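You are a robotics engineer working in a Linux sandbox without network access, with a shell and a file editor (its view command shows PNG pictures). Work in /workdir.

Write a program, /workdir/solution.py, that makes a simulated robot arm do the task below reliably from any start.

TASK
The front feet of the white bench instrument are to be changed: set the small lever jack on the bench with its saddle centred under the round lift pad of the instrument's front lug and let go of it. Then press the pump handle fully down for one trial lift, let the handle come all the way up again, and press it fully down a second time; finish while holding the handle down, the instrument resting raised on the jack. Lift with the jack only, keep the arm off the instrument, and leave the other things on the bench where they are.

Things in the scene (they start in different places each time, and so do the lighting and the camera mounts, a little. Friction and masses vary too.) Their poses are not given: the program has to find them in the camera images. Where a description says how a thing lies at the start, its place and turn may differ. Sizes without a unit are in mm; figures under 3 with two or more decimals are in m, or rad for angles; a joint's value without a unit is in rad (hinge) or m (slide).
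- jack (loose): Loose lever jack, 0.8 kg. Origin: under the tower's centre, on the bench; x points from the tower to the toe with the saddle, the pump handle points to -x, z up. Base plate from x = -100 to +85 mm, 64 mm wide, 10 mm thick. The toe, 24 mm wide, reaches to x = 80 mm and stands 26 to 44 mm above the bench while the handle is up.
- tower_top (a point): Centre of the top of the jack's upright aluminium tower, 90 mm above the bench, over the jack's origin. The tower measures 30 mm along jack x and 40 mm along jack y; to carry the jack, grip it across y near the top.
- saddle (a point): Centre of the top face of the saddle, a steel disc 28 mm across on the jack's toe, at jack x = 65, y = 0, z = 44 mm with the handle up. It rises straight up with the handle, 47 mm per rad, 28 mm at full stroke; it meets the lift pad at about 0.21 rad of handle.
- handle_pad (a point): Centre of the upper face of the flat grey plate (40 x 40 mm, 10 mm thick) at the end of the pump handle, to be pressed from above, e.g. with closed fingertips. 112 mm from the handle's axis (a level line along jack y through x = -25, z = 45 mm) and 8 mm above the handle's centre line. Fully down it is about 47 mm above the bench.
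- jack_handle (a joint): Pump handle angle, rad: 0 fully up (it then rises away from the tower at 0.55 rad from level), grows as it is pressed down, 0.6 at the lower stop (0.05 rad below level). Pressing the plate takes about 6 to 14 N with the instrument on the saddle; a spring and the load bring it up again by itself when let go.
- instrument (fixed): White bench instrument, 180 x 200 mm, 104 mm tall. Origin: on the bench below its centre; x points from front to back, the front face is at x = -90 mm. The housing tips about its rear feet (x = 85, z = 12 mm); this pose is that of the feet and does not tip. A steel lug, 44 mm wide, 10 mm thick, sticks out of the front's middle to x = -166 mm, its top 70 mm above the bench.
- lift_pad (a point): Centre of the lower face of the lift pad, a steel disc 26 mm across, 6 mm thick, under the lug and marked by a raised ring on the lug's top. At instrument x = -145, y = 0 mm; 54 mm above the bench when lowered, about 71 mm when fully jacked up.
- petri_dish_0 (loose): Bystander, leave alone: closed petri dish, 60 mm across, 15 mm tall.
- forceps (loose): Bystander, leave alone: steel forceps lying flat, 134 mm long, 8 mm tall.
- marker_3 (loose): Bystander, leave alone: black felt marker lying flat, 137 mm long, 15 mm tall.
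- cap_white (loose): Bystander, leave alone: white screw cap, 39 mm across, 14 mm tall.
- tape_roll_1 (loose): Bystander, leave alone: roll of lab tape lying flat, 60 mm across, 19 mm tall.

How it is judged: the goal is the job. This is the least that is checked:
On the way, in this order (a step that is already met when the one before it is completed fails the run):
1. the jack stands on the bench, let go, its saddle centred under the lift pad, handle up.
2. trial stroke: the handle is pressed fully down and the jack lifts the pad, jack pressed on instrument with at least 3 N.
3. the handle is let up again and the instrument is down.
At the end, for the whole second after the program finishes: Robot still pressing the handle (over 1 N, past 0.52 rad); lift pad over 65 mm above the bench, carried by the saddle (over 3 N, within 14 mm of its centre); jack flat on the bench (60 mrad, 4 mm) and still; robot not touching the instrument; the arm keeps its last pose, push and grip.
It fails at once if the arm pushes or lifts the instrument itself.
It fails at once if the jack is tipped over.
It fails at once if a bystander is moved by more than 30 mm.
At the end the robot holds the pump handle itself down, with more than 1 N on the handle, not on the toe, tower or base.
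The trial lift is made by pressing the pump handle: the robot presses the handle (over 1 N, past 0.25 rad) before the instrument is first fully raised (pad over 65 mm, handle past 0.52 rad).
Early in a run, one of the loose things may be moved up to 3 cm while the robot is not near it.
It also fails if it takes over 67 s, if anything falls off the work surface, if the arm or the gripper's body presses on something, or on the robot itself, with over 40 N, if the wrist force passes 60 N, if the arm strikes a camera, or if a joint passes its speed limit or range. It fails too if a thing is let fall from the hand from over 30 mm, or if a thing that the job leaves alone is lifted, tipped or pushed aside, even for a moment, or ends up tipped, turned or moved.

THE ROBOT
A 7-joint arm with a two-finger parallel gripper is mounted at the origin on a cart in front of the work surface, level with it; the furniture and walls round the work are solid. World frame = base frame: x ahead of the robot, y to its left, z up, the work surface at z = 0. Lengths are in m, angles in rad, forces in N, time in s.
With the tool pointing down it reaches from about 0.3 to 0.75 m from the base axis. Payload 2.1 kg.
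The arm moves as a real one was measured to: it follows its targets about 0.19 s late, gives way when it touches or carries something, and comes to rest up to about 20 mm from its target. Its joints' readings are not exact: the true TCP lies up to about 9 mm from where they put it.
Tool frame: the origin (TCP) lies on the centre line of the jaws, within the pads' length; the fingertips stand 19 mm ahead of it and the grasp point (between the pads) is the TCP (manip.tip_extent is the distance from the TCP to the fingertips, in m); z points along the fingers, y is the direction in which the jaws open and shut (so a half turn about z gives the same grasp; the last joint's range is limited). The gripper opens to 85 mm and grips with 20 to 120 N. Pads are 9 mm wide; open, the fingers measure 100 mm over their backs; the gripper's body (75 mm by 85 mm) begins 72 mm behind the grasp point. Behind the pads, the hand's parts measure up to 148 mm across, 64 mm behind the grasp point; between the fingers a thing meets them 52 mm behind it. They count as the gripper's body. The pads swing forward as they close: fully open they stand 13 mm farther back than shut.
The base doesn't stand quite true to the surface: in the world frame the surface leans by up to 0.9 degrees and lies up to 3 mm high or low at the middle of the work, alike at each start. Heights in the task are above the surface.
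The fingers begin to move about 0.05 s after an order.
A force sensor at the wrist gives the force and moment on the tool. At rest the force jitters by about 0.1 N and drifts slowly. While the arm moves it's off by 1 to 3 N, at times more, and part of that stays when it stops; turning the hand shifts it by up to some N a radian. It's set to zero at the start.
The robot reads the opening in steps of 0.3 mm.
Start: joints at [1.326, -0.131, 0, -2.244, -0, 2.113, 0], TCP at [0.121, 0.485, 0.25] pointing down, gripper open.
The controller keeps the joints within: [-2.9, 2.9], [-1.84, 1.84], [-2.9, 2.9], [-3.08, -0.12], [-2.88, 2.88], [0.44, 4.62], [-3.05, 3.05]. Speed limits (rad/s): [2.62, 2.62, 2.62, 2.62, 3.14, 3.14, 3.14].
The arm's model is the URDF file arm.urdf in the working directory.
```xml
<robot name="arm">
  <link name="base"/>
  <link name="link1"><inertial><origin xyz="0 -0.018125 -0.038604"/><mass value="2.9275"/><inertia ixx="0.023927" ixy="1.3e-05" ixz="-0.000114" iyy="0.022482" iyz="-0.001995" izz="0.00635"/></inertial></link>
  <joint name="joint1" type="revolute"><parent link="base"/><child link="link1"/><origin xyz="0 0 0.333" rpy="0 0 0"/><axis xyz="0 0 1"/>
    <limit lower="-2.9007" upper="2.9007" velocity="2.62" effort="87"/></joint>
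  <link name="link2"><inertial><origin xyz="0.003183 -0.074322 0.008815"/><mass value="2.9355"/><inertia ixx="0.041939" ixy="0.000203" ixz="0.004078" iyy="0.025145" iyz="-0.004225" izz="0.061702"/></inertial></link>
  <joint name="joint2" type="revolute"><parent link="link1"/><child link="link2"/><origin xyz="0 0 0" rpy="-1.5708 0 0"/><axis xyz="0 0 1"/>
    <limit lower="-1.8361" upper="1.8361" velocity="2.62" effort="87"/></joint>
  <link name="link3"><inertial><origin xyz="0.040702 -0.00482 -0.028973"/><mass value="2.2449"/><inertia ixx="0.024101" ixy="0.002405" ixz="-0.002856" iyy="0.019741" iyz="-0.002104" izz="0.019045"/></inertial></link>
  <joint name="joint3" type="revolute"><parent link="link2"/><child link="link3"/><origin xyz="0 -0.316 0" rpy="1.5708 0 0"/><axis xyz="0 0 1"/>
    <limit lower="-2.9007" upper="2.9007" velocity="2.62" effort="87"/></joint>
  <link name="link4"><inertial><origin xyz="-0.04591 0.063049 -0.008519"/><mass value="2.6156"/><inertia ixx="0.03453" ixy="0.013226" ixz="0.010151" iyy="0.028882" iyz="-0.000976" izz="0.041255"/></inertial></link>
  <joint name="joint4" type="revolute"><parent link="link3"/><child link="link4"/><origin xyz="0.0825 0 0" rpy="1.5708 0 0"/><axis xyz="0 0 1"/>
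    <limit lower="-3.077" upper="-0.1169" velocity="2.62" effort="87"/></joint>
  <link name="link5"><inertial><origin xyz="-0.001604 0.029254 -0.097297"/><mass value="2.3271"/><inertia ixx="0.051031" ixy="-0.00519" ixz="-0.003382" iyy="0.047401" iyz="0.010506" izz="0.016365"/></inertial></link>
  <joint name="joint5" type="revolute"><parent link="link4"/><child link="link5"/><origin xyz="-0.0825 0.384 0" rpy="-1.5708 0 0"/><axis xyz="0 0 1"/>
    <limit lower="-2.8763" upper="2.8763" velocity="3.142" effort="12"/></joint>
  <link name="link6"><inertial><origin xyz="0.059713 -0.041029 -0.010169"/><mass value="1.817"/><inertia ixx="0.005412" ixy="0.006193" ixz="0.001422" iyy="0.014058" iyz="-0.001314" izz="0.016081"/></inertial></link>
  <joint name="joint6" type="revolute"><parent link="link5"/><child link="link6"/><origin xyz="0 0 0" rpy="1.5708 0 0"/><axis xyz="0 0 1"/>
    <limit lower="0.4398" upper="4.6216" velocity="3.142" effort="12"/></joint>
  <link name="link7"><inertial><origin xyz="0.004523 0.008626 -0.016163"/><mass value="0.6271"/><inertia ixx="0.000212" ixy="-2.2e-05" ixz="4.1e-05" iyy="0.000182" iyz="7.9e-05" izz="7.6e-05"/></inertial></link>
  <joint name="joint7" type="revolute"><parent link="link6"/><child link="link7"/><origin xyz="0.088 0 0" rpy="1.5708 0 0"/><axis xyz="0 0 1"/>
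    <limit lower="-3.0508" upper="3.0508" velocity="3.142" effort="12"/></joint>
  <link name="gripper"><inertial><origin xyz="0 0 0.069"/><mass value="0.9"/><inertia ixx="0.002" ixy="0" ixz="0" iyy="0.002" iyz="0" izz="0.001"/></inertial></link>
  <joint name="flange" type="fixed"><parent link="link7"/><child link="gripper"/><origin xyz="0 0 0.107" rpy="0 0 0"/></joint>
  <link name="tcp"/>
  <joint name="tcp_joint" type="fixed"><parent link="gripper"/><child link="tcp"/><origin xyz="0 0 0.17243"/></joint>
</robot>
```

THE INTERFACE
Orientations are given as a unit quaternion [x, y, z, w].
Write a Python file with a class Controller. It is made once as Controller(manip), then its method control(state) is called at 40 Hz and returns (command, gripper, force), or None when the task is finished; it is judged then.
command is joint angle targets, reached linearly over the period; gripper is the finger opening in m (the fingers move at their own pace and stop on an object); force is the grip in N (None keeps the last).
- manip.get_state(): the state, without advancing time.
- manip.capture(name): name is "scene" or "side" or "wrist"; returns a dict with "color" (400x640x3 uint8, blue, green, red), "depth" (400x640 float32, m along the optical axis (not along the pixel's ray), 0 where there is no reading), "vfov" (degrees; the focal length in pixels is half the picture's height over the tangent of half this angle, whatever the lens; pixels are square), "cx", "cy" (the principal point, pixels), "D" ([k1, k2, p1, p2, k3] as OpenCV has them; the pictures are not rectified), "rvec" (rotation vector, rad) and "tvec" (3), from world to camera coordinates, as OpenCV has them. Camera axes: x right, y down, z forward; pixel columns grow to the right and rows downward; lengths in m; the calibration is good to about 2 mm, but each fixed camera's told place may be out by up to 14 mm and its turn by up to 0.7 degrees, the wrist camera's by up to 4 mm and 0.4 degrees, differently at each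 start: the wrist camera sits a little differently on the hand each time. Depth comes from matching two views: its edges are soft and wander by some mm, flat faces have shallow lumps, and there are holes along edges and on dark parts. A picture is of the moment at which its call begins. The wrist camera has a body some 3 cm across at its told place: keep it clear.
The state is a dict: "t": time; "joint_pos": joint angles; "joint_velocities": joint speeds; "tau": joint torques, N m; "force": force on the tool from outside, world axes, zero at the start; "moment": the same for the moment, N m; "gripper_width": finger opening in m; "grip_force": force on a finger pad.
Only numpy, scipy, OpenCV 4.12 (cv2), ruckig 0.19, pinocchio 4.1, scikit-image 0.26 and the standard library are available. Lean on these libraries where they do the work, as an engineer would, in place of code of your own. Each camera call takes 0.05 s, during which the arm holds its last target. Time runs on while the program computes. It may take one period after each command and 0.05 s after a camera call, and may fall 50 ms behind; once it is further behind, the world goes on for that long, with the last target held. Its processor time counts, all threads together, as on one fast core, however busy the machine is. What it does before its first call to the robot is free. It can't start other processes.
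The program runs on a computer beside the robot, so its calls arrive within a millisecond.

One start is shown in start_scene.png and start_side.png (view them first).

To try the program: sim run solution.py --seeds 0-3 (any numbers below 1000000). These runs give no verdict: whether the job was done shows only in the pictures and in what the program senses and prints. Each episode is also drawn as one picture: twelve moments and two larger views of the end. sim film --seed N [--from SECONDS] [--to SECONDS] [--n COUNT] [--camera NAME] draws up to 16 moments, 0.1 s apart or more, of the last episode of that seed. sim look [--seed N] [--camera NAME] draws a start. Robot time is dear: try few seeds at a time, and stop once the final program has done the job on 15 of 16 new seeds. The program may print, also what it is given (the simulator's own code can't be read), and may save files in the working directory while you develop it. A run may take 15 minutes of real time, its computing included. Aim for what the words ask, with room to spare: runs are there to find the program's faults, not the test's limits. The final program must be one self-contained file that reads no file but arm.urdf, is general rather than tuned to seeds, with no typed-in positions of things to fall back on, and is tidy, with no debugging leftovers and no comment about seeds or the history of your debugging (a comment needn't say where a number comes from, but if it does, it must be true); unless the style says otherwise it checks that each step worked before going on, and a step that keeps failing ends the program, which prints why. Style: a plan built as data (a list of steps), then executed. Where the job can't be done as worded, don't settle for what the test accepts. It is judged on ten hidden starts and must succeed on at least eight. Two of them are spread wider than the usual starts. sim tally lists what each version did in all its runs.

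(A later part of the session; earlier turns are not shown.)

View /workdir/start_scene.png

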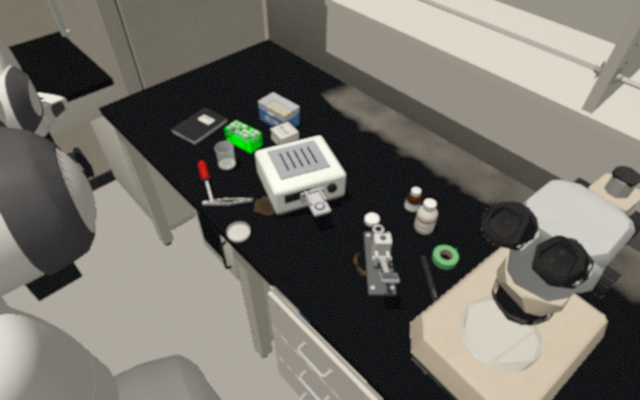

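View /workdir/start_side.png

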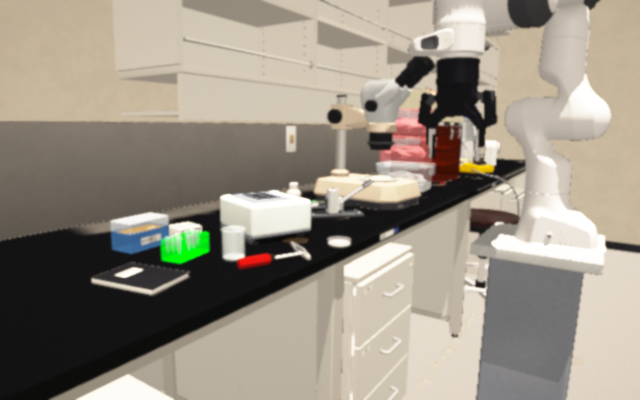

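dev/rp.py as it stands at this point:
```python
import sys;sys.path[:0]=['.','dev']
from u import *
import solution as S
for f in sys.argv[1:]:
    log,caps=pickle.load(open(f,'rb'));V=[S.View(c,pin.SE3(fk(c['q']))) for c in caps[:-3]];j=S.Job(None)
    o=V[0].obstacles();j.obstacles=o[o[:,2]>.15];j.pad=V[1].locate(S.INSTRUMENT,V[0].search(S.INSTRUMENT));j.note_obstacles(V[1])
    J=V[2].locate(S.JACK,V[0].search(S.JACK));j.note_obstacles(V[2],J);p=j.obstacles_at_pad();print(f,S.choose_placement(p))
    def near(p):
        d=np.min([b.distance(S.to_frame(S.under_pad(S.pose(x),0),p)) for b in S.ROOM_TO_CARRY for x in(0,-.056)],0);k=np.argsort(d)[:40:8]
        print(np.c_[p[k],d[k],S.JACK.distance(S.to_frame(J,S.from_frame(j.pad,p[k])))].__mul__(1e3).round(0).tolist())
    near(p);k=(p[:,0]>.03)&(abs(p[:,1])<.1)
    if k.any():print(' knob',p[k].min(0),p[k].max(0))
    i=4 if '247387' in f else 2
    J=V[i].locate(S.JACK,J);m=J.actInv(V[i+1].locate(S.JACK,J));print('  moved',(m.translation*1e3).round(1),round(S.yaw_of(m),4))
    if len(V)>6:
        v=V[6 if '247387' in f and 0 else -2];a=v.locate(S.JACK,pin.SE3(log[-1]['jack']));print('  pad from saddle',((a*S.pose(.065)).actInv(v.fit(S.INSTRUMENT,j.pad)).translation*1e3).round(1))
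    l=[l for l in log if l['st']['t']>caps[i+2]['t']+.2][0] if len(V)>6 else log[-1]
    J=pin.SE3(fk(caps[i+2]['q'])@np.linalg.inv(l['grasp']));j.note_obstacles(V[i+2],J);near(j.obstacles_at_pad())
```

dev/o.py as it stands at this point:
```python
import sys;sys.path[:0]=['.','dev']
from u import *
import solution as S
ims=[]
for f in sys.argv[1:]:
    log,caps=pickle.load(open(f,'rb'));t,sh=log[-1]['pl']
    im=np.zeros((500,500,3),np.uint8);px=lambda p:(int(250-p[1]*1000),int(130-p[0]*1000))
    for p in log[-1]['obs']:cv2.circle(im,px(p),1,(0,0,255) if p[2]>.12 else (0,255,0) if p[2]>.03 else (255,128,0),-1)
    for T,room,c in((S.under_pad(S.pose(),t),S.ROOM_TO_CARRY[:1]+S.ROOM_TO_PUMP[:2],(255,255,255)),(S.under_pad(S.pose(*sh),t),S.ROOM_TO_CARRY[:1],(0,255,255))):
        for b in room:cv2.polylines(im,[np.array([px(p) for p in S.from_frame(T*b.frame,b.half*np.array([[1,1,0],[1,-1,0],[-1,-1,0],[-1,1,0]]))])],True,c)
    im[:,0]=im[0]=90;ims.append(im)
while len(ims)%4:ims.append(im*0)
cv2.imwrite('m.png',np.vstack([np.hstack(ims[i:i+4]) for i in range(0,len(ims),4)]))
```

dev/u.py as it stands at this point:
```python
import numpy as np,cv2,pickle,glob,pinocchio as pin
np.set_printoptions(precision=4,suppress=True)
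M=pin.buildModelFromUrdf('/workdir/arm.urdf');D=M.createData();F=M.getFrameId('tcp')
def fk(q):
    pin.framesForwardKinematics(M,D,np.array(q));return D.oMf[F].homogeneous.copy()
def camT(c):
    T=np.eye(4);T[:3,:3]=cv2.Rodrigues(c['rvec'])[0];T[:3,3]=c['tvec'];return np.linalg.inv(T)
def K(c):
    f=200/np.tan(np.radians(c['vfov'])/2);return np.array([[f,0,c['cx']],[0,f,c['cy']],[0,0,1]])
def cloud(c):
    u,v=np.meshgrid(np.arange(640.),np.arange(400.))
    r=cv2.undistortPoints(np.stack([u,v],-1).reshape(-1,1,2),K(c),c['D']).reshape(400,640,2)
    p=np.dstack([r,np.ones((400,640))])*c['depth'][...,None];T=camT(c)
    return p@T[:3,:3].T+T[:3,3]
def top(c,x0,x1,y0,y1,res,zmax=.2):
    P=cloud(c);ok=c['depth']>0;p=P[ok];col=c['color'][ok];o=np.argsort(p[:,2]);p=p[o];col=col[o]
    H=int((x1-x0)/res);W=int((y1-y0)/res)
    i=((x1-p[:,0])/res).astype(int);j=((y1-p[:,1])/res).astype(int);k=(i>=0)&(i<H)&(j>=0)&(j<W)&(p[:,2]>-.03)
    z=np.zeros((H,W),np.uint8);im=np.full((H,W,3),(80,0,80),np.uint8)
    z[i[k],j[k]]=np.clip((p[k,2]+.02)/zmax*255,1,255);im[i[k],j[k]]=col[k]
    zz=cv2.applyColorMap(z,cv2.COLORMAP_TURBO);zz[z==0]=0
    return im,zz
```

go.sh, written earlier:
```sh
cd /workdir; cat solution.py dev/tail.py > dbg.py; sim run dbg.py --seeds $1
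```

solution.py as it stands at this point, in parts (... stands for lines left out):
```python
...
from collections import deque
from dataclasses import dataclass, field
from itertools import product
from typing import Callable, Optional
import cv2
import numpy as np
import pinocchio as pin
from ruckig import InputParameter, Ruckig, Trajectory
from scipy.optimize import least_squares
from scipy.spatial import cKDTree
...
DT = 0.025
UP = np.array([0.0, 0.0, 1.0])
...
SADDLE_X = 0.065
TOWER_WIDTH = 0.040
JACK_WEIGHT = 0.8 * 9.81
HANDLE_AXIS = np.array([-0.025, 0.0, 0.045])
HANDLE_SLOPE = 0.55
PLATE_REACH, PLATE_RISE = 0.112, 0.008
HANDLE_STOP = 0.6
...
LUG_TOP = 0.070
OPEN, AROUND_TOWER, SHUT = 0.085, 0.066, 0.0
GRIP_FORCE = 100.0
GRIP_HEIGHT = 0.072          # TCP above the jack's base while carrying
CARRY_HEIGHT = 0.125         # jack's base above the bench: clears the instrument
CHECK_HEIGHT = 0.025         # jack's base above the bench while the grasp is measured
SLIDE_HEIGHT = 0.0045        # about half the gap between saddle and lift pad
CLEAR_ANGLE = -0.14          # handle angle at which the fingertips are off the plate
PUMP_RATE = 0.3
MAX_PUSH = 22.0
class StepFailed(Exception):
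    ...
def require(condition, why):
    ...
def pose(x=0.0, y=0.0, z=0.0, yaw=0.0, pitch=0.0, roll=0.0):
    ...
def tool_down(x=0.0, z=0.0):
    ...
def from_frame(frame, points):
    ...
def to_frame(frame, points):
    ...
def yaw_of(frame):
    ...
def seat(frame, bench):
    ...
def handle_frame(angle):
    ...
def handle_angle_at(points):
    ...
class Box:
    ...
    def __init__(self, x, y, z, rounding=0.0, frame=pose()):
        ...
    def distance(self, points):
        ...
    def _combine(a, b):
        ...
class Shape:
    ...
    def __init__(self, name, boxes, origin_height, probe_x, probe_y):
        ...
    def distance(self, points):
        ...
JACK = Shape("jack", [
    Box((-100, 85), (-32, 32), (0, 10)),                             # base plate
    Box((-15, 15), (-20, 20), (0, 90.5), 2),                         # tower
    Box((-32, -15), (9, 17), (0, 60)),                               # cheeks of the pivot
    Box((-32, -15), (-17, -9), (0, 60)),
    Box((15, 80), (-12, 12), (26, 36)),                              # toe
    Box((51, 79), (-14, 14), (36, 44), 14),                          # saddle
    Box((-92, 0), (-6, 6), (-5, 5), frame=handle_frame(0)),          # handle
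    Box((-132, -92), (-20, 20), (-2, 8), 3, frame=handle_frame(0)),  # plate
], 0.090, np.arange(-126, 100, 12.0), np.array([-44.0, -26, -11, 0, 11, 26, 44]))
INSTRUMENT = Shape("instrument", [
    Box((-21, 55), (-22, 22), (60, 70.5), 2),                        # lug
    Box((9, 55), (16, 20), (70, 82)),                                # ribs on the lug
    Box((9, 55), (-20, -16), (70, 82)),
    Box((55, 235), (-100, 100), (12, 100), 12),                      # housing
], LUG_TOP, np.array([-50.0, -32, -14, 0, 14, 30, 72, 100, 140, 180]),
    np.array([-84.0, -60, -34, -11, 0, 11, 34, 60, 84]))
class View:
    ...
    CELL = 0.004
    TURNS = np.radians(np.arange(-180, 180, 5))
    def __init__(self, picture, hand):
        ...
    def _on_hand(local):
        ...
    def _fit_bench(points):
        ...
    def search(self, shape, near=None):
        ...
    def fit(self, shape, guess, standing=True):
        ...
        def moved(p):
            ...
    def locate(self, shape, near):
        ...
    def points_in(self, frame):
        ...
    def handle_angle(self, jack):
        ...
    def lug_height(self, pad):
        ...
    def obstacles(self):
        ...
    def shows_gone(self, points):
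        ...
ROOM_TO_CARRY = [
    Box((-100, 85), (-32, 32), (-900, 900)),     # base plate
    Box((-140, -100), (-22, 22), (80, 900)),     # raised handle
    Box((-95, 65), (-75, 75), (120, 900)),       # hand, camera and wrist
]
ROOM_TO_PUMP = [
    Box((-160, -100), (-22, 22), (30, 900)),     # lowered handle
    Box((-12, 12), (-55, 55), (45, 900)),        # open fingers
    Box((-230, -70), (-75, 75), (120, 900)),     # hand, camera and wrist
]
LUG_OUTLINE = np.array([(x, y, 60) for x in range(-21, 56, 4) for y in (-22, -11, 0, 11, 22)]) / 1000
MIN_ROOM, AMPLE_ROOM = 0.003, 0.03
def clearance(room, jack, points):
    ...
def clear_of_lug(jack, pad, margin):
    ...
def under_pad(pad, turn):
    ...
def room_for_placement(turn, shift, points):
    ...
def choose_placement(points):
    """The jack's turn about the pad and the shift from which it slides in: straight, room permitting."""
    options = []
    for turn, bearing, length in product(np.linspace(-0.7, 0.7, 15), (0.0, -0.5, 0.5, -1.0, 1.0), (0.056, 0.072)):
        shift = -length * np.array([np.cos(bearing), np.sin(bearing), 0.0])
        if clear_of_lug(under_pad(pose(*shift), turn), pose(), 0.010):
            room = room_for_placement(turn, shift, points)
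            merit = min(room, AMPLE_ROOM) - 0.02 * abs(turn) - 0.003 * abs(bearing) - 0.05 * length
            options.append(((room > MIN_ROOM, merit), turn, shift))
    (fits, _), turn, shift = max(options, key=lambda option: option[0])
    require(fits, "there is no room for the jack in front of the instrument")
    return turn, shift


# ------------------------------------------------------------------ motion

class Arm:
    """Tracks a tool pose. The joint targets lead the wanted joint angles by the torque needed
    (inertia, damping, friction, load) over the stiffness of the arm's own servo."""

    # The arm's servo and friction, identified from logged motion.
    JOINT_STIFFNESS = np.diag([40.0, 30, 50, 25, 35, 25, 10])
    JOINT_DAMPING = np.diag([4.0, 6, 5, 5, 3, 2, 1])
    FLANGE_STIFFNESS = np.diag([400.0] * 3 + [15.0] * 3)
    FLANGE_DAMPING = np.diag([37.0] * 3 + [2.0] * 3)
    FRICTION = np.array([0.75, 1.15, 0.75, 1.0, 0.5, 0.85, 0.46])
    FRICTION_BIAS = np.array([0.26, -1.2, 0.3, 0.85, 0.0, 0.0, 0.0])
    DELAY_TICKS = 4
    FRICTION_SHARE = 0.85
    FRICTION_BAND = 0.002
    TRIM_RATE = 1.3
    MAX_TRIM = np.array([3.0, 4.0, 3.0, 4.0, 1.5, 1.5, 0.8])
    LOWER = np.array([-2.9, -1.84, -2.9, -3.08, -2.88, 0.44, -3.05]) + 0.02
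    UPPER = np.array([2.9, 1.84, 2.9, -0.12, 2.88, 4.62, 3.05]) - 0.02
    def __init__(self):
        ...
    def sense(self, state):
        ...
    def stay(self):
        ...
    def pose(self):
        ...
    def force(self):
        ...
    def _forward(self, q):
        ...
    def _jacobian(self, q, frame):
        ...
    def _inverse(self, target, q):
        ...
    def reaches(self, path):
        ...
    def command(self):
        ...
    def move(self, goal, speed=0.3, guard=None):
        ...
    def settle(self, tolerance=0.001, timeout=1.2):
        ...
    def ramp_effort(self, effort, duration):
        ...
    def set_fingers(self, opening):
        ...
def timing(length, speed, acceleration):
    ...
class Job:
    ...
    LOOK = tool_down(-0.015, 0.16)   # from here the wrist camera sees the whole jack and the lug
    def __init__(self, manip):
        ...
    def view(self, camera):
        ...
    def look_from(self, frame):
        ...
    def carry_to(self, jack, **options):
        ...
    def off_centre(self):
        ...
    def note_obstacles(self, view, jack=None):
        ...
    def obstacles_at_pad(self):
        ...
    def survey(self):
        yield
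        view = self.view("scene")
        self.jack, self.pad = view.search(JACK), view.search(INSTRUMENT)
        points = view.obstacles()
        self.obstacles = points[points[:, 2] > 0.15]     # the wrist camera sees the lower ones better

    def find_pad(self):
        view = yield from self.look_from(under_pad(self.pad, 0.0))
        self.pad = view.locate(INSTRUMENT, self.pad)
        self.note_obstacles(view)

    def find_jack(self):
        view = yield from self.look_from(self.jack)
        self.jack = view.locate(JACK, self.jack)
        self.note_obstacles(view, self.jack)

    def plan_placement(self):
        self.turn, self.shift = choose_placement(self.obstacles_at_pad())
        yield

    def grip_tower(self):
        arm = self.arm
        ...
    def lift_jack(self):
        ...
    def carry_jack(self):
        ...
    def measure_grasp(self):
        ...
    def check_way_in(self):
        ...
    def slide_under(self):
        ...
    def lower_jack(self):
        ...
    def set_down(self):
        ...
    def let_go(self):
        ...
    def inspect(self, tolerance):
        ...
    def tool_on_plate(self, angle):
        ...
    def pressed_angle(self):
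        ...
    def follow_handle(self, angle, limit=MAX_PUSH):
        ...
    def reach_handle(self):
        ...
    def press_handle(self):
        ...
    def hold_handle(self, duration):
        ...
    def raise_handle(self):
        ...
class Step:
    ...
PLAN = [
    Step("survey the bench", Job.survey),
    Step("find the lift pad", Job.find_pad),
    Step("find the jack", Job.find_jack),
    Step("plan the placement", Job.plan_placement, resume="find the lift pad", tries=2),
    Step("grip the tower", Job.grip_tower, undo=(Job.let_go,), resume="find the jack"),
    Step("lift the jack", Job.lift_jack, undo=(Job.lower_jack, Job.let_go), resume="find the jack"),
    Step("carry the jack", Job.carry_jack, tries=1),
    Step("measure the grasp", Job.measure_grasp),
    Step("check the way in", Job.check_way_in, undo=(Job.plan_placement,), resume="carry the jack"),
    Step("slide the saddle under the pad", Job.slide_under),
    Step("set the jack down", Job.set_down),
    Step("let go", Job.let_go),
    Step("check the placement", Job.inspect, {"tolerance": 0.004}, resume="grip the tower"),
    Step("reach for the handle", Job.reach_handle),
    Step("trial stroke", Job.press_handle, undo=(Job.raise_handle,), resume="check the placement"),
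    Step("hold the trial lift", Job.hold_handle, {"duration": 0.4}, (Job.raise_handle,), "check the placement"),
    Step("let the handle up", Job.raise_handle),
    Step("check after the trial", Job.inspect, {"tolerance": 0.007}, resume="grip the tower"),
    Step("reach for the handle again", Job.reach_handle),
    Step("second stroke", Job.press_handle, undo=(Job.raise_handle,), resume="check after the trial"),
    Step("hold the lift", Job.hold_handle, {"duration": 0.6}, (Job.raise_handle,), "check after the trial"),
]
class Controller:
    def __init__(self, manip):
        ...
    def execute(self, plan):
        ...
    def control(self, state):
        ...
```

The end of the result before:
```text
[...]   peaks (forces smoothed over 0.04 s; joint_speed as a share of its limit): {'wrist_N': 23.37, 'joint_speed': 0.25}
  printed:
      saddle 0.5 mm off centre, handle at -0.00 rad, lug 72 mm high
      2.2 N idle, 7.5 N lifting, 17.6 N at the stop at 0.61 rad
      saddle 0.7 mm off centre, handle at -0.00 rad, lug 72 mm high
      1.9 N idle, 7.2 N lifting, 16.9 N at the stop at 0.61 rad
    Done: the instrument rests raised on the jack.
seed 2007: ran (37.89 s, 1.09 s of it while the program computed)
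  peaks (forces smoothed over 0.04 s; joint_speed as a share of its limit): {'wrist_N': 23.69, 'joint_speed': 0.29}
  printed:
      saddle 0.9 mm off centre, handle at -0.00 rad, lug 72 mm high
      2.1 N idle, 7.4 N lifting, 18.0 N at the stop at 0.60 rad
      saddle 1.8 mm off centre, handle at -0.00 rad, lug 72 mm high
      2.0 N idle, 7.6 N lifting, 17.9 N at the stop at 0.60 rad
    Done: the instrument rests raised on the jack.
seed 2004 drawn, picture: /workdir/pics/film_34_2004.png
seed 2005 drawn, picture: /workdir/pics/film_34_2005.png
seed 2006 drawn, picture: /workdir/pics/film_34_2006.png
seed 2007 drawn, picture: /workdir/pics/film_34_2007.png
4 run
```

```bash
cd /workdir; python3 dev/rp.py data/r_236028.pkl data/r_250642.pkl; python3 dev/o.py data/r_236028.pkl data/r_250642.pkl data/r_250908.pkl data/r_247694.pkl; for s in 2008-2011 2012-2015; do sim run solution.py --seeds $s | tee -a final.log | grep -v ' s  [a-z]'; done
```

View /workdir/m.png

```text
data/r_236028.pkl (np.float64(-0.5), array([-0.0632,  0.0345, -0.    ]))
[[-104.0, -20.0, 6.0, -12.0, 12.0], [-95.0, -23.0, 14.0, -9.0, 21.0], [-78.0, -28.0, 14.0, -4.0, 36.0], [-93.0, -31.0, 13.0, -1.0, 22.0], [-261.0, -12.0, 79.0, 1.0, 86.0]]
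  moved [-1.6  1.1 -0.4] 0.0082
  pad from saddle [ 1.5  1.6 -0. ]
[[-104.0, -20.0, 6.0, -12.0, 43.0], [-95.0, -23.0, 14.0, -9.0, 38.0], [-78.0, -28.0, 14.0, -4.0, 35.0], [-260.0, -15.0, 83.0, -1.0, 117.0], [-261.0, -15.0, 83.0, 0.0, 118.0]]
data/r_250642.pkl (np.float64(-0.3), array([-0.072, -0.   , -0.   ]))
[[-261.0, -22.0, 80.0, 0.0, 97.0], [-263.0, -7.0, 78.0, 3.0, 95.0], [-258.0, -26.0, 80.0, 4.0, 96.0], [-266.0, 2.0, 78.0, 6.0, 95.0], [-263.0, -28.0, 89.0, 6.0, 101.0]]
  moved [-1.4  2.6 -1.2] -0.0026
  pad from saddle [-0.6  1.5 -0. ]
[[-261.0, -22.0, 80.0, 0.0, 65.0], [-263.0, -18.0, 84.0, 2.0, 63.0], [-264.0, -13.0, 87.0, 3.0, 58.0], [-264.0, -8.0, 77.0, 4.0, 56.0], [-265.0, -8.0, 87.0, 4.0, 54.0]]
seed 2008: ran (36.43 s, 1.07 s of it while the program computed)
  peaks (forces smoothed over 0.04 s; joint_speed as a share of its limit): {'wrist_N': 24.51, 'joint_speed': 0.26}
  printed:
      saddle 0.0 mm off centre, handle at -0.00 rad, lug 72 mm high
      1.8 N idle, 7.5 N lifting, 18.3 N at the stop at 0.62 rad
      saddle 0.3 mm off centre, handle at -0.00 rad, lug 72 mm high
      2.2 N idle, 7.7 N lifting, 18.9 N at the stop at 0.62 rad
    Done: the instrument rests raised on the jack.
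seed 2009: ran (45.37 s, 1.52 s of it while the program computed)
  peaks (forces smoothed over 0.04 s; joint_speed as a share of its limit): {'wrist_N': 25.23, 'joint_speed': 0.26}
  printed:
      saddle 9.9 mm off centre, handle at -0.00 rad, lug 72 mm high
      failed: the saddle is not centred under the pad
      saddle 1.2 mm off centre, handle at -0.00 rad, lug 72 mm high
      2.4 N idle, 7.4 N lifting, 18.5 N at the stop at 0.59 rad
      saddle 1.4 mm off centre, handle at -0.00 rad, lug 72 mm high
      2.0 N idle, 7.0 N lifting, 18.3 N at the stop at 0.59 rad
    Done: the instrument rests raised on the jack.
seed 2010: ran (38.28 s, 1.18 s of it while the program computed)
  peaks (forces smoothed over 0.04 s; joint_speed as a share of its limit): {'wrist_N': 25.67, 'joint_speed': 0.33}
  printed:
      saddle 1.1 mm off centre, handle at -0.01 rad, lug 72 mm high
      1.7 N idle, 8.6 N lifting, 19.5 N at the stop at 0.60 rad
      saddle 1.4 mm off centre, handle at -0.01 rad, lug 72 mm high
      1.7 N idle, 8.6 N lifting, 19.6 N at the stop at 0.60 rad
    Done: the instrument rests raised on the jack.
seed 2011: ran (35.93 s, 1.06 s of it while the program computed)
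  peaks (forces smoothed over 0.04 s; joint_speed as a share of its limit): {'wrist_N': 24.72, 'joint_speed': 0.25}
  printed:
      saddle 0.9 mm off centre, handle at -0.00 rad, lug 72 mm high
      2.0 N idle, 8.1 N lifting, 18.7 N at the stop at 0.59 rad
      saddle 0.5 mm off centre, handle at -0.00 rad, lug 72 mm high
      2.0 N idle, 7.9 N lifting, 18.6 N at the stop at 0.59 rad
    Done: the instrument rests raised on the jack.
seed 2008 drawn, picture: /workdir/pics/film_38_2008.png
seed 2009 drawn, picture: /workdir/pics/film_38_2009.png
seed 2010 drawn, picture: /workdir/pics/film_38_2010.png
seed 2011 drawn, picture: /workdir/pics/film_38_2011.png
4 run
seed 2012: ran (36.1 s, 1.2 s of it while the program computed)
  peaks (forces smoothed over 0.04 s; joint_speed as a share of its limit): {'wrist_N': 25.97, 'joint_speed': 0.25}
  printed:
      saddle 1.8 mm off centre, handle at -0.00 rad, lug 72 mm high
      2.0 N idle, 8.4 N lifting, 19.8 N at the stop at 0.62 rad
      saddle 1.8 mm off centre, handle at -0.00 rad, lug 73 mm high
      2.0 N idle, 8.6 N lifting, 19.5 N at the stop at 0.62 rad
    Done: the instrument rests raised on the jack.
seed 2013: ran (36.14 s, 0.94 s of it while the program computed)
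  peaks (forces smoothed over 0.04 s; joint_speed as a share of its limit): {'wrist_N': 21.71, 'joint_speed': 0.26}
  printed:
      saddle 0.4 mm off centre, handle at -0.00 rad, lug 73 mm high
      1.8 N idle, 7.3 N lifting, 16.4 N at the stop at 0.59 rad
      saddle 0.2 mm off centre, handle at -0.00 rad, lug 73 mm high
      1.5 N idle, 7.3 N lifting, 16.3 N at the stop at 0.59 rad
    Done: the instrument rests raised on the jack.
seed 2014: ran (35.57 s, 0.97 s of it while the program computed)
  peaks (forces smoothed over 0.04 s; joint_speed as a share of its limit): {'wrist_N': 23.35, 'joint_speed': 0.24}
  printed:
      saddle 2.5 mm off centre, handle at -0.00 rad, lug 72 mm high
      2.0 N idle, 7.7 N lifting, 18.2 N at the stop at 0.57 rad
      saddle 2.5 mm off centre, handle at -0.00 rad, lug 72 mm high
      1.9 N idle, 7.6 N lifting, 18.5 N at the stop at 0.57 rad
    Done: the instrument rests raised on the jack.
seed 2015: ran (36.67 s, 1.12 s of it while the program computed)
  peaks (forces smoothed over 0.04 s; joint_speed as a share of its limit): {'wrist_N': 23.99, 'joint_speed': 0.3}
  printed:
      saddle 1.3 mm off centre, handle at -0.00 rad, lug 72 mm high
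      2.4 N idle, 8.1 N lifting, 18.6 N at the stop at 0.62 rad
      saddle 1.6 mm off centre, handle at -0.00 rad, lug 72 mm high
      2.2 N idle, 8.2 N lifting, 18.1 N at the stop at 0.62 rad
    Done: the instrument rests raised on the jack.
seed 2012 drawn, picture: /workdir/pics/film_42_2012.png
seed 2013 drawn, picture: /workdir/pics/film_42_2013.png
seed 2014 drawn, picture: /workdir/pics/film_42_2014.png
seed 2015 drawn, picture: /workdir/pics/film_42_2015.png
4 run
```

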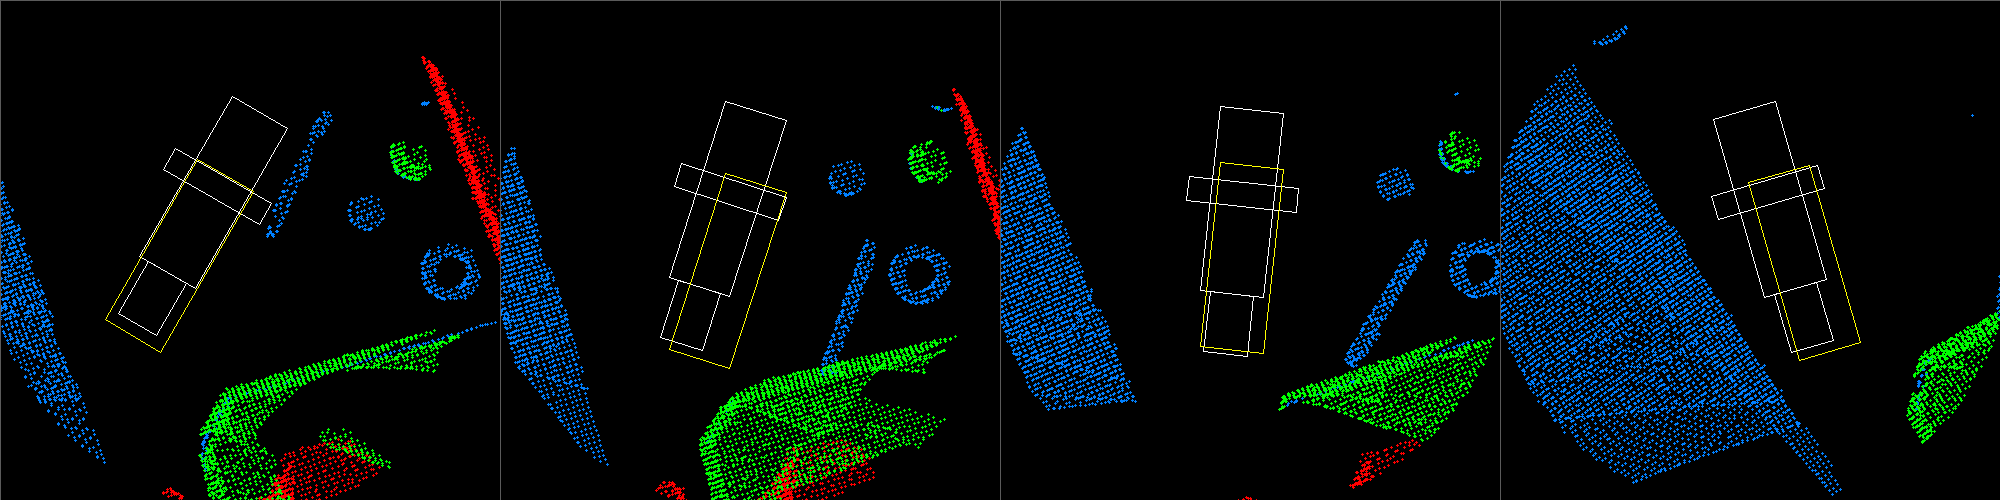

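```bash
cd /workdir; sh dev/go.sh 2009 > t.log; cat t.log; f=$(grep -o 'data/r_[0-9]*.pkl' t.log); python3 dev/v.py $f; python3 - $f <<'E'
import sys;sys.path[:0]=['.','dev']
from u import *
import solution as S
log,caps=pickle.load(open(sys.argv[1],'rb'));p=None
for l in log[2:]:
    k=[np.r_[l[n][:3,3]*1e3,np.arctan2(l[n][1,0],l[n][0,0])].round(2).tolist() if l[n] is not None else None for n in('pad','jack','grasp')]
    if k!=p:print(round(l['st']['t'],1),k)
    p=k
cv2.imwrite('m2.png',np.vstack([np.hstack([caps[j]['color'] for j in i]) for i in((1,2),(4,5))]))
E
```

View /workdir/m2.png

```text
seed 2009: ran (36.06 s, 1.03 s of it while the program computed)
  peaks (forces smoothed over 0.04 s; joint_speed as a share of its limit): {'wrist_N': 24.32, 'joint_speed': 0.26}
  printed:
      0.0 s  survey the bench
      0.1 s  find the lift pad
      2.9 s  find the jack
      4.5 s  plan the placement
      4.9 s  grip the tower
      7.4 s  lift the jack
      8.3 s  carry the jack
     12.2 s  measure the grasp
     12.2 s  check the way in
     12.5 s  slide the saddle under the pad
     15.9 s  set the jack down
     17.4 s  let go
     18.5 s  check the placement
      saddle 1.2 mm off centre, handle at -0.00 rad, lug 72 mm high
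     19.5 s  reach for the handle
     21.4 s  trial stroke
      1.9 N idle, 6.9 N lifting, 18.2 N at the stop at 0.59 rad
     24.3 s  hold the trial lift
     24.7 s  let the handle up
     28.0 s  check after the trial
      saddle 1.1 mm off centre, handle at -0.00 rad, lug 72 mm high
     29.2 s  reach for the handle again
     31.2 s  second stroke
      1.9 N idle, 7.1 N lifting, 18.5 N at the stop at 0.59 rad
     34.0 s  hold the lift
    Done: the instrument rests raised on the jack.
    data/r_270118.pkl turn -0.008821211629870103 [-0.056 -0.    -0.   ]
    room 0.03322098265011524
seed 2009 drawn, picture: /workdir/pics/film_43_2009.png
1 run
data/r_270118.pkl colour off [-0.  -0.4] mm (0.89 0.76) housing rise 9 free 2.1 held xy 2.4 z -9.1..-3.0 end [-4.4 -0.2 18.7] ymin -0.013 T 34.6
0.3 [[537.93, 181.98, -4.09, 1.13], [529.96, 2.0, -1.11, 0.61], None]
2.9 [[560.75, 196.47, 6.39, 1.1], [529.96, 2.0, -1.11, 0.61], None]
4.5 [[560.75, 196.47, 6.39, 1.1], [538.12, -11.23, 8.07, 0.65], None]
4.9 [[560.75, 196.47, 6.39, 1.1], [538.12, -11.23, 8.07, 0.65], [-3.0, 0.0, 72.0, 0.0]]
12.2 [[560.75, 196.47, 6.39, 1.1], [506.23, 88.45, 6.75, 1.1], [-3.0, 0.0, 72.0, 0.0]]
12.2 [[560.74, 196.48, 7.07, 1.1], [506.23, 88.45, 7.19, 1.1], [-0.28, 0.57, 71.47, 0.0]]
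15.9 [[560.74, 196.48, 7.07, 1.1], [531.46, 138.45, 7.14, 1.1], [-0.28, 0.57, 71.47, 0.0]]
19.5 [[560.29, 196.11, 6.45, 1.1], [531.61, 139.05, 6.58, 1.1], [-0.28, 0.57, 71.47, 0.0]]
29.2 [[560.44, 195.88, 6.44, 1.1], [531.41, 138.88, 6.55, 1.09], [-0.28, 0.57, 71.47, 0.0]]
```

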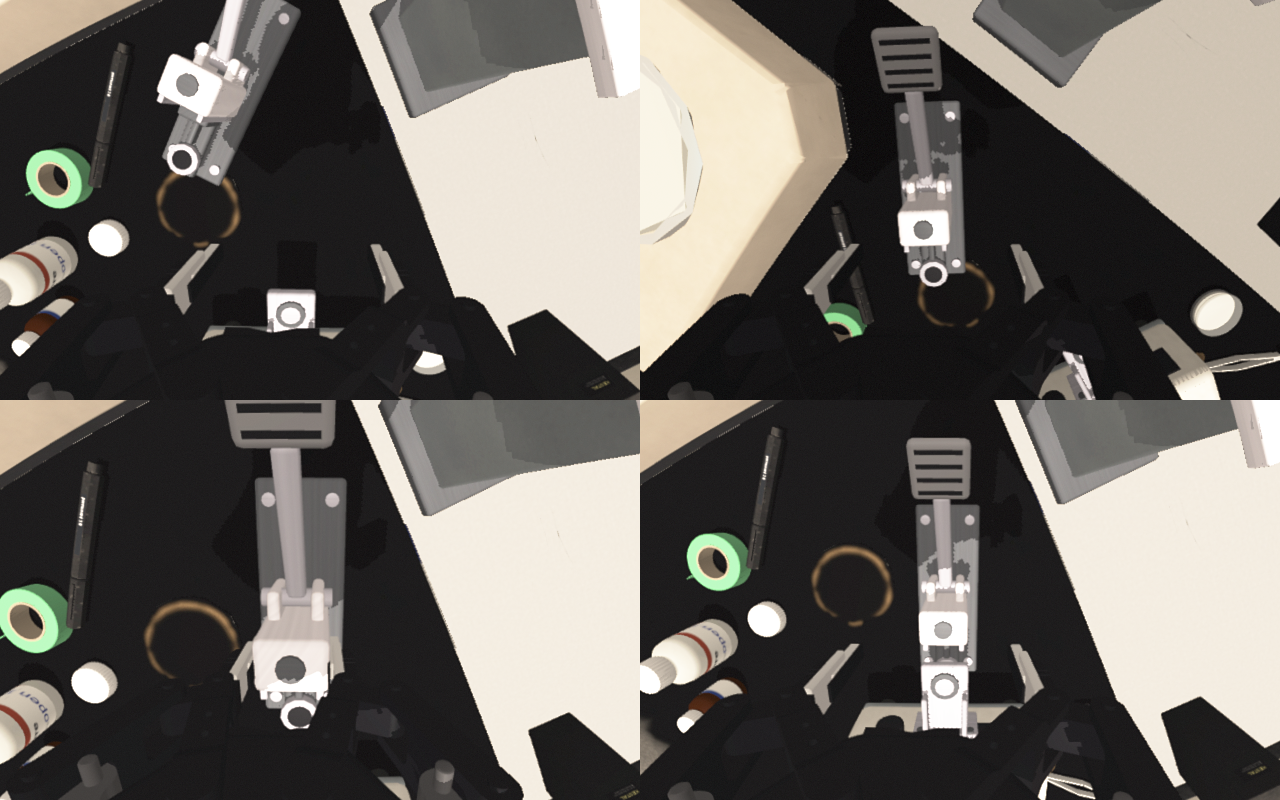

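```bash
cd /workdir; python3 - <<'E'
import sys;sys.path[:0]=['.','dev']
from u import *
import solution as S
log,caps=pickle.load(open('data/r_270118.pkl','rb'));pad=pin.SE3(log[-1]['pad']);rng=np.random.default_rng(0)
for name,i in(('half hidden',1),('full lug',5)):
    out=[]
    for k in range(14):
        c=dict(caps[i]);c['tvec']=c['tvec'].copy();d=np.r_[rng.uniform(-.004,.004,2),0];c['tvec']-=cv2.Rodrigues(c['rvec'])[0]@d
        H=fk(c['q']);H[:3,3]+=d
        try:e=pad.actInv(S.pose(*-d)*S.View(c,pin.SE3(H)).locate(S.INSTRUMENT,pad));out.append((round(float(np.hypot(*e.translation[:2]))*1e3,1),round(float(S.yaw_of(e)),2)))
        except S.StepFailed as x:out.append(str(x))
    print(name,out)
E
```

```text
half hidden [(0.8, 0.0), (0.7, 0.0), (0.8, 0.0), (0.7, 0.0), (0.7, 0.0), (0.5, -0.02), (0.4, -0.02), (0.8, 0.0), (0.4, -0.02), (0.8, 0.0), (28.4, -1.41), (0.8, 0.0), (0.7, 0.0), (0.7, 0.0)]
full lug [(0.3, 0.0), (0.3, 0.0), (0.3, 0.0), (0.3, 0.0), (0.3, 0.0), (0.3, 0.0), (0.3, 0.0), (0.3, 0.0), (0.3, 0.0), (0.3, 0.0), (0.3, 0.0), (0.3, 0.0), (0.3, 0.0), (0.3, 0.0)]
```

```bash
cd /workdir; python3 - <<'E'
s=open('solution.py').read()
a=s.index("    def find_pad");b=s.index("    def find_jack")
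s=s[:a]+'''    def find_pad(self):
        """Look first from near the lug, where the hand cannot hide it, then from the jack's site."""
        view = yield from self.look_from(under_pad(self.pad, 0.0) * pose(0.045))
        pad = view.locate(INSTRUMENT, self.pad)
        require(abs(yaw_of(self.pad.actInv(pad))) < 0.4, "the two cameras disagree about the instrument")
        view = yield from self.look_from(under_pad(pad, 0.0))
        self.pad = view.fit(INSTRUMENT, pad)
        require(np.linalg.norm(self.pad.translation - pad.translation) < 0.005, "the two views of the lug disagree")
        self.note_obstacles(view)

'''+s[b:]
open('solution.py','w').write(s)
E
rm final.log; for s in 3000-3003 3004-3007; do sim run solution.py --seeds $s | tee -a final.log | grep -v -e ' s  [a-z]' -e printed -e drawn; done
```

```text
seed 3000: ran (36.74 s, 1.07 s of it while the program computed)
  peaks (forces smoothed over 0.04 s; joint_speed as a share of its limit): {'wrist_N': 24.72, 'joint_speed': 0.24}
      saddle 1.1 mm off centre, handle at -0.00 rad, lug 72 mm high
      1.8 N idle, 8.4 N lifting, 19.0 N at the stop at 0.58 rad
      saddle 1.6 mm off centre, handle at -0.00 rad, lug 72 mm high
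      2.0 N idle, 8.2 N lifting, 19.0 N at the stop at 0.58 rad
    Done: the instrument rests raised on the jack.
seed 3001: ran (38.68 s, 1.12 s of it while the program computed)
  peaks (forces smoothed over 0.04 s; joint_speed as a share of its limit): {'wrist_N': 27.98, 'joint_speed': 0.28}
      saddle 1.5 mm off centre, handle at -0.00 rad, lug 72 mm high
      2.0 N idle, 9.0 N lifting, 21.4 N at the stop at 0.62 rad
      saddle 0.9 mm off centre, handle at -0.00 rad, lug 72 mm high
      2.2 N idle, 8.9 N lifting, 21.4 N at the stop at 0.62 rad
    Done: the instrument rests raised on the jack.
seed 3002: ran (37.44 s, 1.09 s of it while the program computed)
  peaks (forces smoothed over 0.04 s; joint_speed as a share of its limit): {'wrist_N': 26.71, 'joint_speed': 0.25}
      saddle 1.9 mm off centre, handle at -0.00 rad, lug 72 mm high
      2.1 N idle, 7.7 N lifting, 20.1 N at the stop at 0.61 rad
      saddle 2.6 mm off centre, handle at -0.00 rad, lug 72 mm high
      1.9 N idle, 7.4 N lifting, 19.3 N at the stop at 0.61 rad
    Done: the instrument rests raised on the jack.
seed 3003: ran (36.93 s, 1.07 s of it while the program computed)
  peaks (forces smoothed over 0.04 s; joint_speed as a share of its limit): {'wrist_N': 25.16, 'joint_speed': 0.24}
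      saddle 0.8 mm off centre, handle at -0.00 rad, lug 72 mm high
      1.9 N idle, 8.2 N lifting, 19.3 N at the stop at 0.59 rad
      saddle 0.4 mm off centre, handle at -0.00 rad, lug 73 mm high
      2.0 N idle, 8.3 N lifting, 19.2 N at the stop at 0.59 rad
    Done: the instrument rests raised on the jack.
4 run
seed 3004: ran (38.04 s, 1.07 s of it while the program computed)
  peaks (forces smoothed over 0.04 s; joint_speed as a share of its limit): {'wrist_N': 23.21, 'joint_speed': 0.24}
      saddle 0.5 mm off centre, handle at -0.00 rad, lug 72 mm high
      2.0 N idle, 7.2 N lifting, 17.6 N at the stop at 0.62 rad
      saddle 1.0 mm off centre, handle at -0.00 rad, lug 72 mm high
      2.0 N idle, 7.3 N lifting, 18.4 N at the stop at 0.62 rad
    Done: the instrument rests raised on the jack.
seed 3005: ran (37.39 s, 1.09 s of it while the program computed)
  peaks (forces smoothed over 0.04 s; joint_speed as a share of its limit): {'wrist_N': 25.63, 'joint_speed': 0.27}
      saddle 1.0 mm off centre, handle at -0.01 rad, lug 72 mm high
      1.9 N idle, 8.2 N lifting, 19.5 N at the stop at 0.62 rad
      saddle 1.2 mm off centre, handle at -0.00 rad, lug 72 mm high
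      2.1 N idle, 8.1 N lifting, 19.2 N at the stop at 0.62 rad
    Done: the instrument rests raised on the jack.
seed 3006: ran (37.77 s, 1.17 s of it while the program computed)
  peaks (forces smoothed over 0.04 s; joint_speed as a share of its limit): {'wrist_N': 24.09, 'joint_speed': 0.3}
      saddle 1.1 mm off centre, handle at -0.00 rad, lug 72 mm high
      2.1 N idle, 7.6 N lifting, 18.1 N at the stop at 0.61 rad
      saddle 0.8 mm off centre, handle at -0.00 rad, lug 72 mm high
      1.8 N idle, 7.1 N lifting, 17.4 N at the stop at 0.61 rad
    Done: the instrument rests raised on the jack.
seed 3007: ran (37.88 s, 1.07 s of it while the program computed)
  peaks (forces smoothed over 0.04 s; joint_speed as a share of its limit): {'wrist_N': 24.11, 'joint_speed': 0.34}
      saddle 2.2 mm off centre, handle at -0.00 rad, lug 72 mm high
      1.8 N idle, 7.5 N lifting, 18.2 N at the stop at 0.62 rad
      saddle 1.5 mm off centre, handle at -0.00 rad, lug 72 mm high
      1.9 N idle, 7.7 N lifting, 18.3 N at the stop at 0.62 rad
    Done: the instrument rests raised on the jack.
4 run
```

```bash
cd /workdir; for s in 3008-3011 3012-3015; do sim run solution.py --seeds $s | tee -a final.log | grep -v -e ' s  [a-z]' -e printed -e drawn; done; python3 - <<'E'
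import cv2,glob,numpy as np
T=[]
for s in range(3000,3016):
    im=cv2.imread(glob.glob(f'pics/film_*_{s}.png')[0]);g=lambda x:cv2.cvtColor(x,6)
    a=g(im[0:225,0:300]);b=g(im[450:675,900:1200])
    T.append(np.hstack([cv2.resize(np.dstack([a,b,b])[80:200,90:250],(240,180),interpolation=cv2.INTER_CUBIC),im[830:1010,780:1040]]))
cv2.imwrite('m.png',np.vstack([np.hstack(T[i:i+4]) for i in range(0,16,4)]))
E
sim tally | tail -20
```

View /workdir/m.png

```text
seed 3008: ran (37.98 s, 1.06 s of it while the program computed)
  peaks (forces smoothed over 0.04 s; joint_speed as a share of its limit): {'wrist_N': 22.96, 'joint_speed': 0.32}
      saddle 0.9 mm off centre, handle at -0.00 rad, lug 72 mm high
      1.9 N idle, 7.5 N lifting, 17.4 N at the stop at 0.61 rad
      saddle 0.6 mm off centre, handle at -0.00 rad, lug 72 mm high
      1.6 N idle, 7.6 N lifting, 17.7 N at the stop at 0.61 rad
    Done: the instrument rests raised on the jack.
seed 3009: ran (36.93 s, 1.05 s of it while the program computed)
  peaks (forces smoothed over 0.04 s; joint_speed as a share of its limit): {'wrist_N': 25.45, 'joint_speed': 0.24}
      saddle 0.6 mm off centre, handle at -0.01 rad, lug 73 mm high
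      2.0 N idle, 8.9 N lifting, 20.1 N at the stop at 0.57 rad
      saddle 1.2 mm off centre, handle at -0.01 rad, lug 73 mm high
      2.0 N idle, 8.9 N lifting, 20.3 N at the stop at 0.56 rad
    Done: the instrument rests raised on the jack.
seed 3010: ran (38.71 s, 1.11 s of it while the program computed)
  peaks (forces smoothed over 0.04 s; joint_speed as a share of its limit): {'wrist_N': 23.78, 'joint_speed': 0.27}
      saddle 0.6 mm off centre, handle at -0.00 rad, lug 72 mm high
      1.9 N idle, 8.4 N lifting, 18.0 N at the stop at 0.62 rad
      saddle 0.3 mm off centre, handle at -0.00 rad, lug 72 mm high
      2.1 N idle, 8.4 N lifting, 18.5 N at the stop at 0.62 rad
    Done: the instrument rests raised on the jack.
seed 3011: ran (38.35 s, 1.07 s of it while the program computed)
  peaks (forces smoothed over 0.04 s; joint_speed as a share of its limit): {'wrist_N': 24.37, 'joint_speed': 0.31}
      saddle 0.9 mm off centre, handle at -0.00 rad, lug 72 mm high
      2.0 N idle, 8.2 N lifting, 18.6 N at the stop at 0.62 rad
      saddle 1.6 mm off centre, handle at -0.00 rad, lug 72 mm high
      2.0 N idle, 8.3 N lifting, 18.1 N at the stop at 0.62 rad
    Done: the instrument rests raised on the jack.
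4 run
seed 3012: ran (37.76 s, 1.13 s of it while the program computed)
  peaks (forces smoothed over 0.04 s; joint_speed as a share of its limit): {'wrist_N': 25.55, 'joint_speed': 0.3}
      saddle 0.2 mm off centre, handle at -0.00 rad, lug 72 mm high
      2.3 N idle, 7.1 N lifting, 18.8 N at the stop at 0.62 rad
      saddle 0.4 mm off centre, handle at -0.00 rad, lug 72 mm high
      1.9 N idle, 7.1 N lifting, 19.0 N at the stop at 0.62 rad
    Done: the instrument rests raised on the jack.
seed 3013: ran (38.42 s, 1.14 s of it while the program computed)
  peaks (forces smoothed over 0.04 s; joint_speed as a share of its limit): {'wrist_N': 23.51, 'joint_speed': 0.29}
      saddle 0.1 mm off centre, handle at -0.00 rad, lug 72 mm high
      1.9 N idle, 8.7 N lifting, 17.9 N at the stop at 0.58 rad
      saddle 0.5 mm off centre, handle at -0.00 rad, lug 72 mm high
      1.9 N idle, 8.7 N lifting, 18.5 N at the stop at 0.58 rad
    Done: the instrument rests raised on the jack.
seed 3014: ran (37.09 s, 1.17 s of it while the program computed)
  peaks (forces smoothed over 0.04 s; joint_speed as a share of its limit): {'wrist_N': 25.51, 'joint_speed': 0.24}
      saddle 0.3 mm off centre, handle at -0.00 rad, lug 73 mm high
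      2.1 N idle, 8.1 N lifting, 19.1 N at the stop at 0.61 rad
      saddle 0.2 mm off centre, handle at -0.01 rad, lug 72 mm high
      2.0 N idle, 7.9 N lifting, 19.1 N at the stop at 0.61 rad
    Done: the instrument rests raised on the jack.
seed 3015: ran (37.33 s, 1.12 s of it while the program computed)
  peaks (forces smoothed over 0.04 s; joint_speed as a share of its limit): {'wrist_N': 26.61, 'joint_speed': 0.25}
      saddle 1.7 mm off centre, handle at -0.00 rad, lug 72 mm high
      2.5 N idle, 8.0 N lifting, 19.9 N at the stop at 0.61 rad
      saddle 2.1 mm off centre, handle at -0.00 rad, lug 72 mm high
      2.0 N idle, 7.6 N lifting, 19.3 N at the stop at 0.61 rad
    Done: the instrument rests raised on the jack.
4 run
version 1, dev/cap0.py: 4 runs, on seeds 0-3; peak wrist force 0 N, highest fall 0 mm, largest shift of a thing to be left alone 0 mm
version 2, dev/sur.py: 1 runs, on seeds 0; peak wrist force 1 N, highest fall 0 mm, largest shift of a thing to be left alone 0 mm
version 3, dbg.py: 1 runs, on seeds 0; peak wrist force 29 N, highest fall 0 mm, largest shift of a thing to be left alone 0 mm
version 4, dbg.py: 4 runs, on seeds 1-4; peak wrist force 25 N, highest fall 0 mm, largest shift of a thing to be left alone 0 mm
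version 5, f1.py: 1 runs, on seeds 5; peak wrist force 25 N, highest fall 0 mm, largest shift of a thing to be left alone 0 mm
version 6, f2.py: 1 runs, on seeds 31; peak wrist force 9 N, highest fall 0 mm, largest shift of a thing to be left alone 0 mm
version 7, f2.py: 1 runs, on seeds 31; peak wrist force 23 N, highest fall 0 mm, largest shift of a thing to be left alone 0 mm
version 8, dbg.py: 2 runs, on seeds 11,18; peak wrist force 27 N, highest fall 0 mm, largest shift of a thing to be left alone 0 mm
version 9, solution.py: 8 runs, on seeds 1000-1007; peak wrist force 26 N, highest fall 0 mm, largest shift of a thing to be left alone 0 mm
version 10, dbg.py: 4 runs, on seeds 1001-1002,1007,2009; peak wrist force 25 N, highest fall 0 mm, largest shift of a thing to be left alone 0 mm
version 11, solution.py: 16 runs, on seeds 2000-2015; peak wrist force 26 N, highest fall 0 mm, largest shift of a thing to be left alone 0 mm
version 12, solution.py as it stands: 16 runs, on seeds 3000-3015; peak wrist force 28 N, highest fall 0 mm, largest shift of a thing to be left alone 0 mm
```

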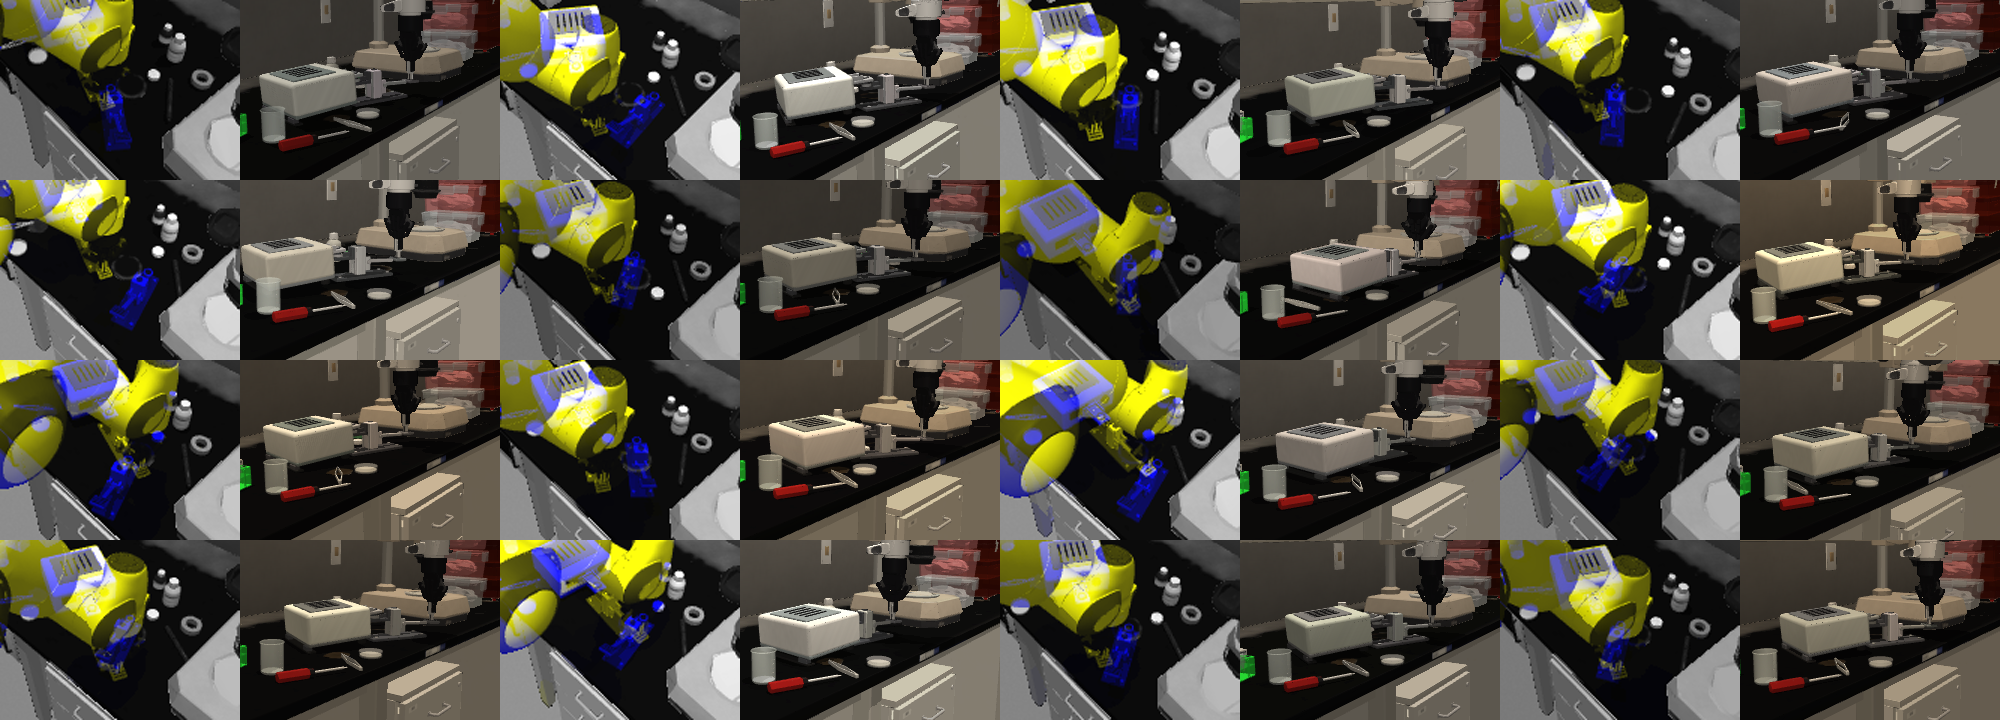

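```bash
cd /workdir; cp solution.py /tmp/old.py; sed -i "s/# The arm's servo and friction, identified from logged motion./# Model of the arm's own servo and of its joint friction./" solution.py; python3 -c "
import ast;print('same code:',ast.dump(ast.parse(open('solution.py').read()))==ast.dump(ast.parse(open('/tmp/old.py').read())))"; grep -c failed final.log; grep -c Done final.log; grep -niE 'seed|debug|pickle|open\(' solution.py; rm -rf dbg.py f1.py f2.py m.png m2.png t.log final.log data dev __pycache__; ls
```

```text
same code: True
0
16
arm.urdf
pics
solution.py
start_scene.png
start_side.png
```

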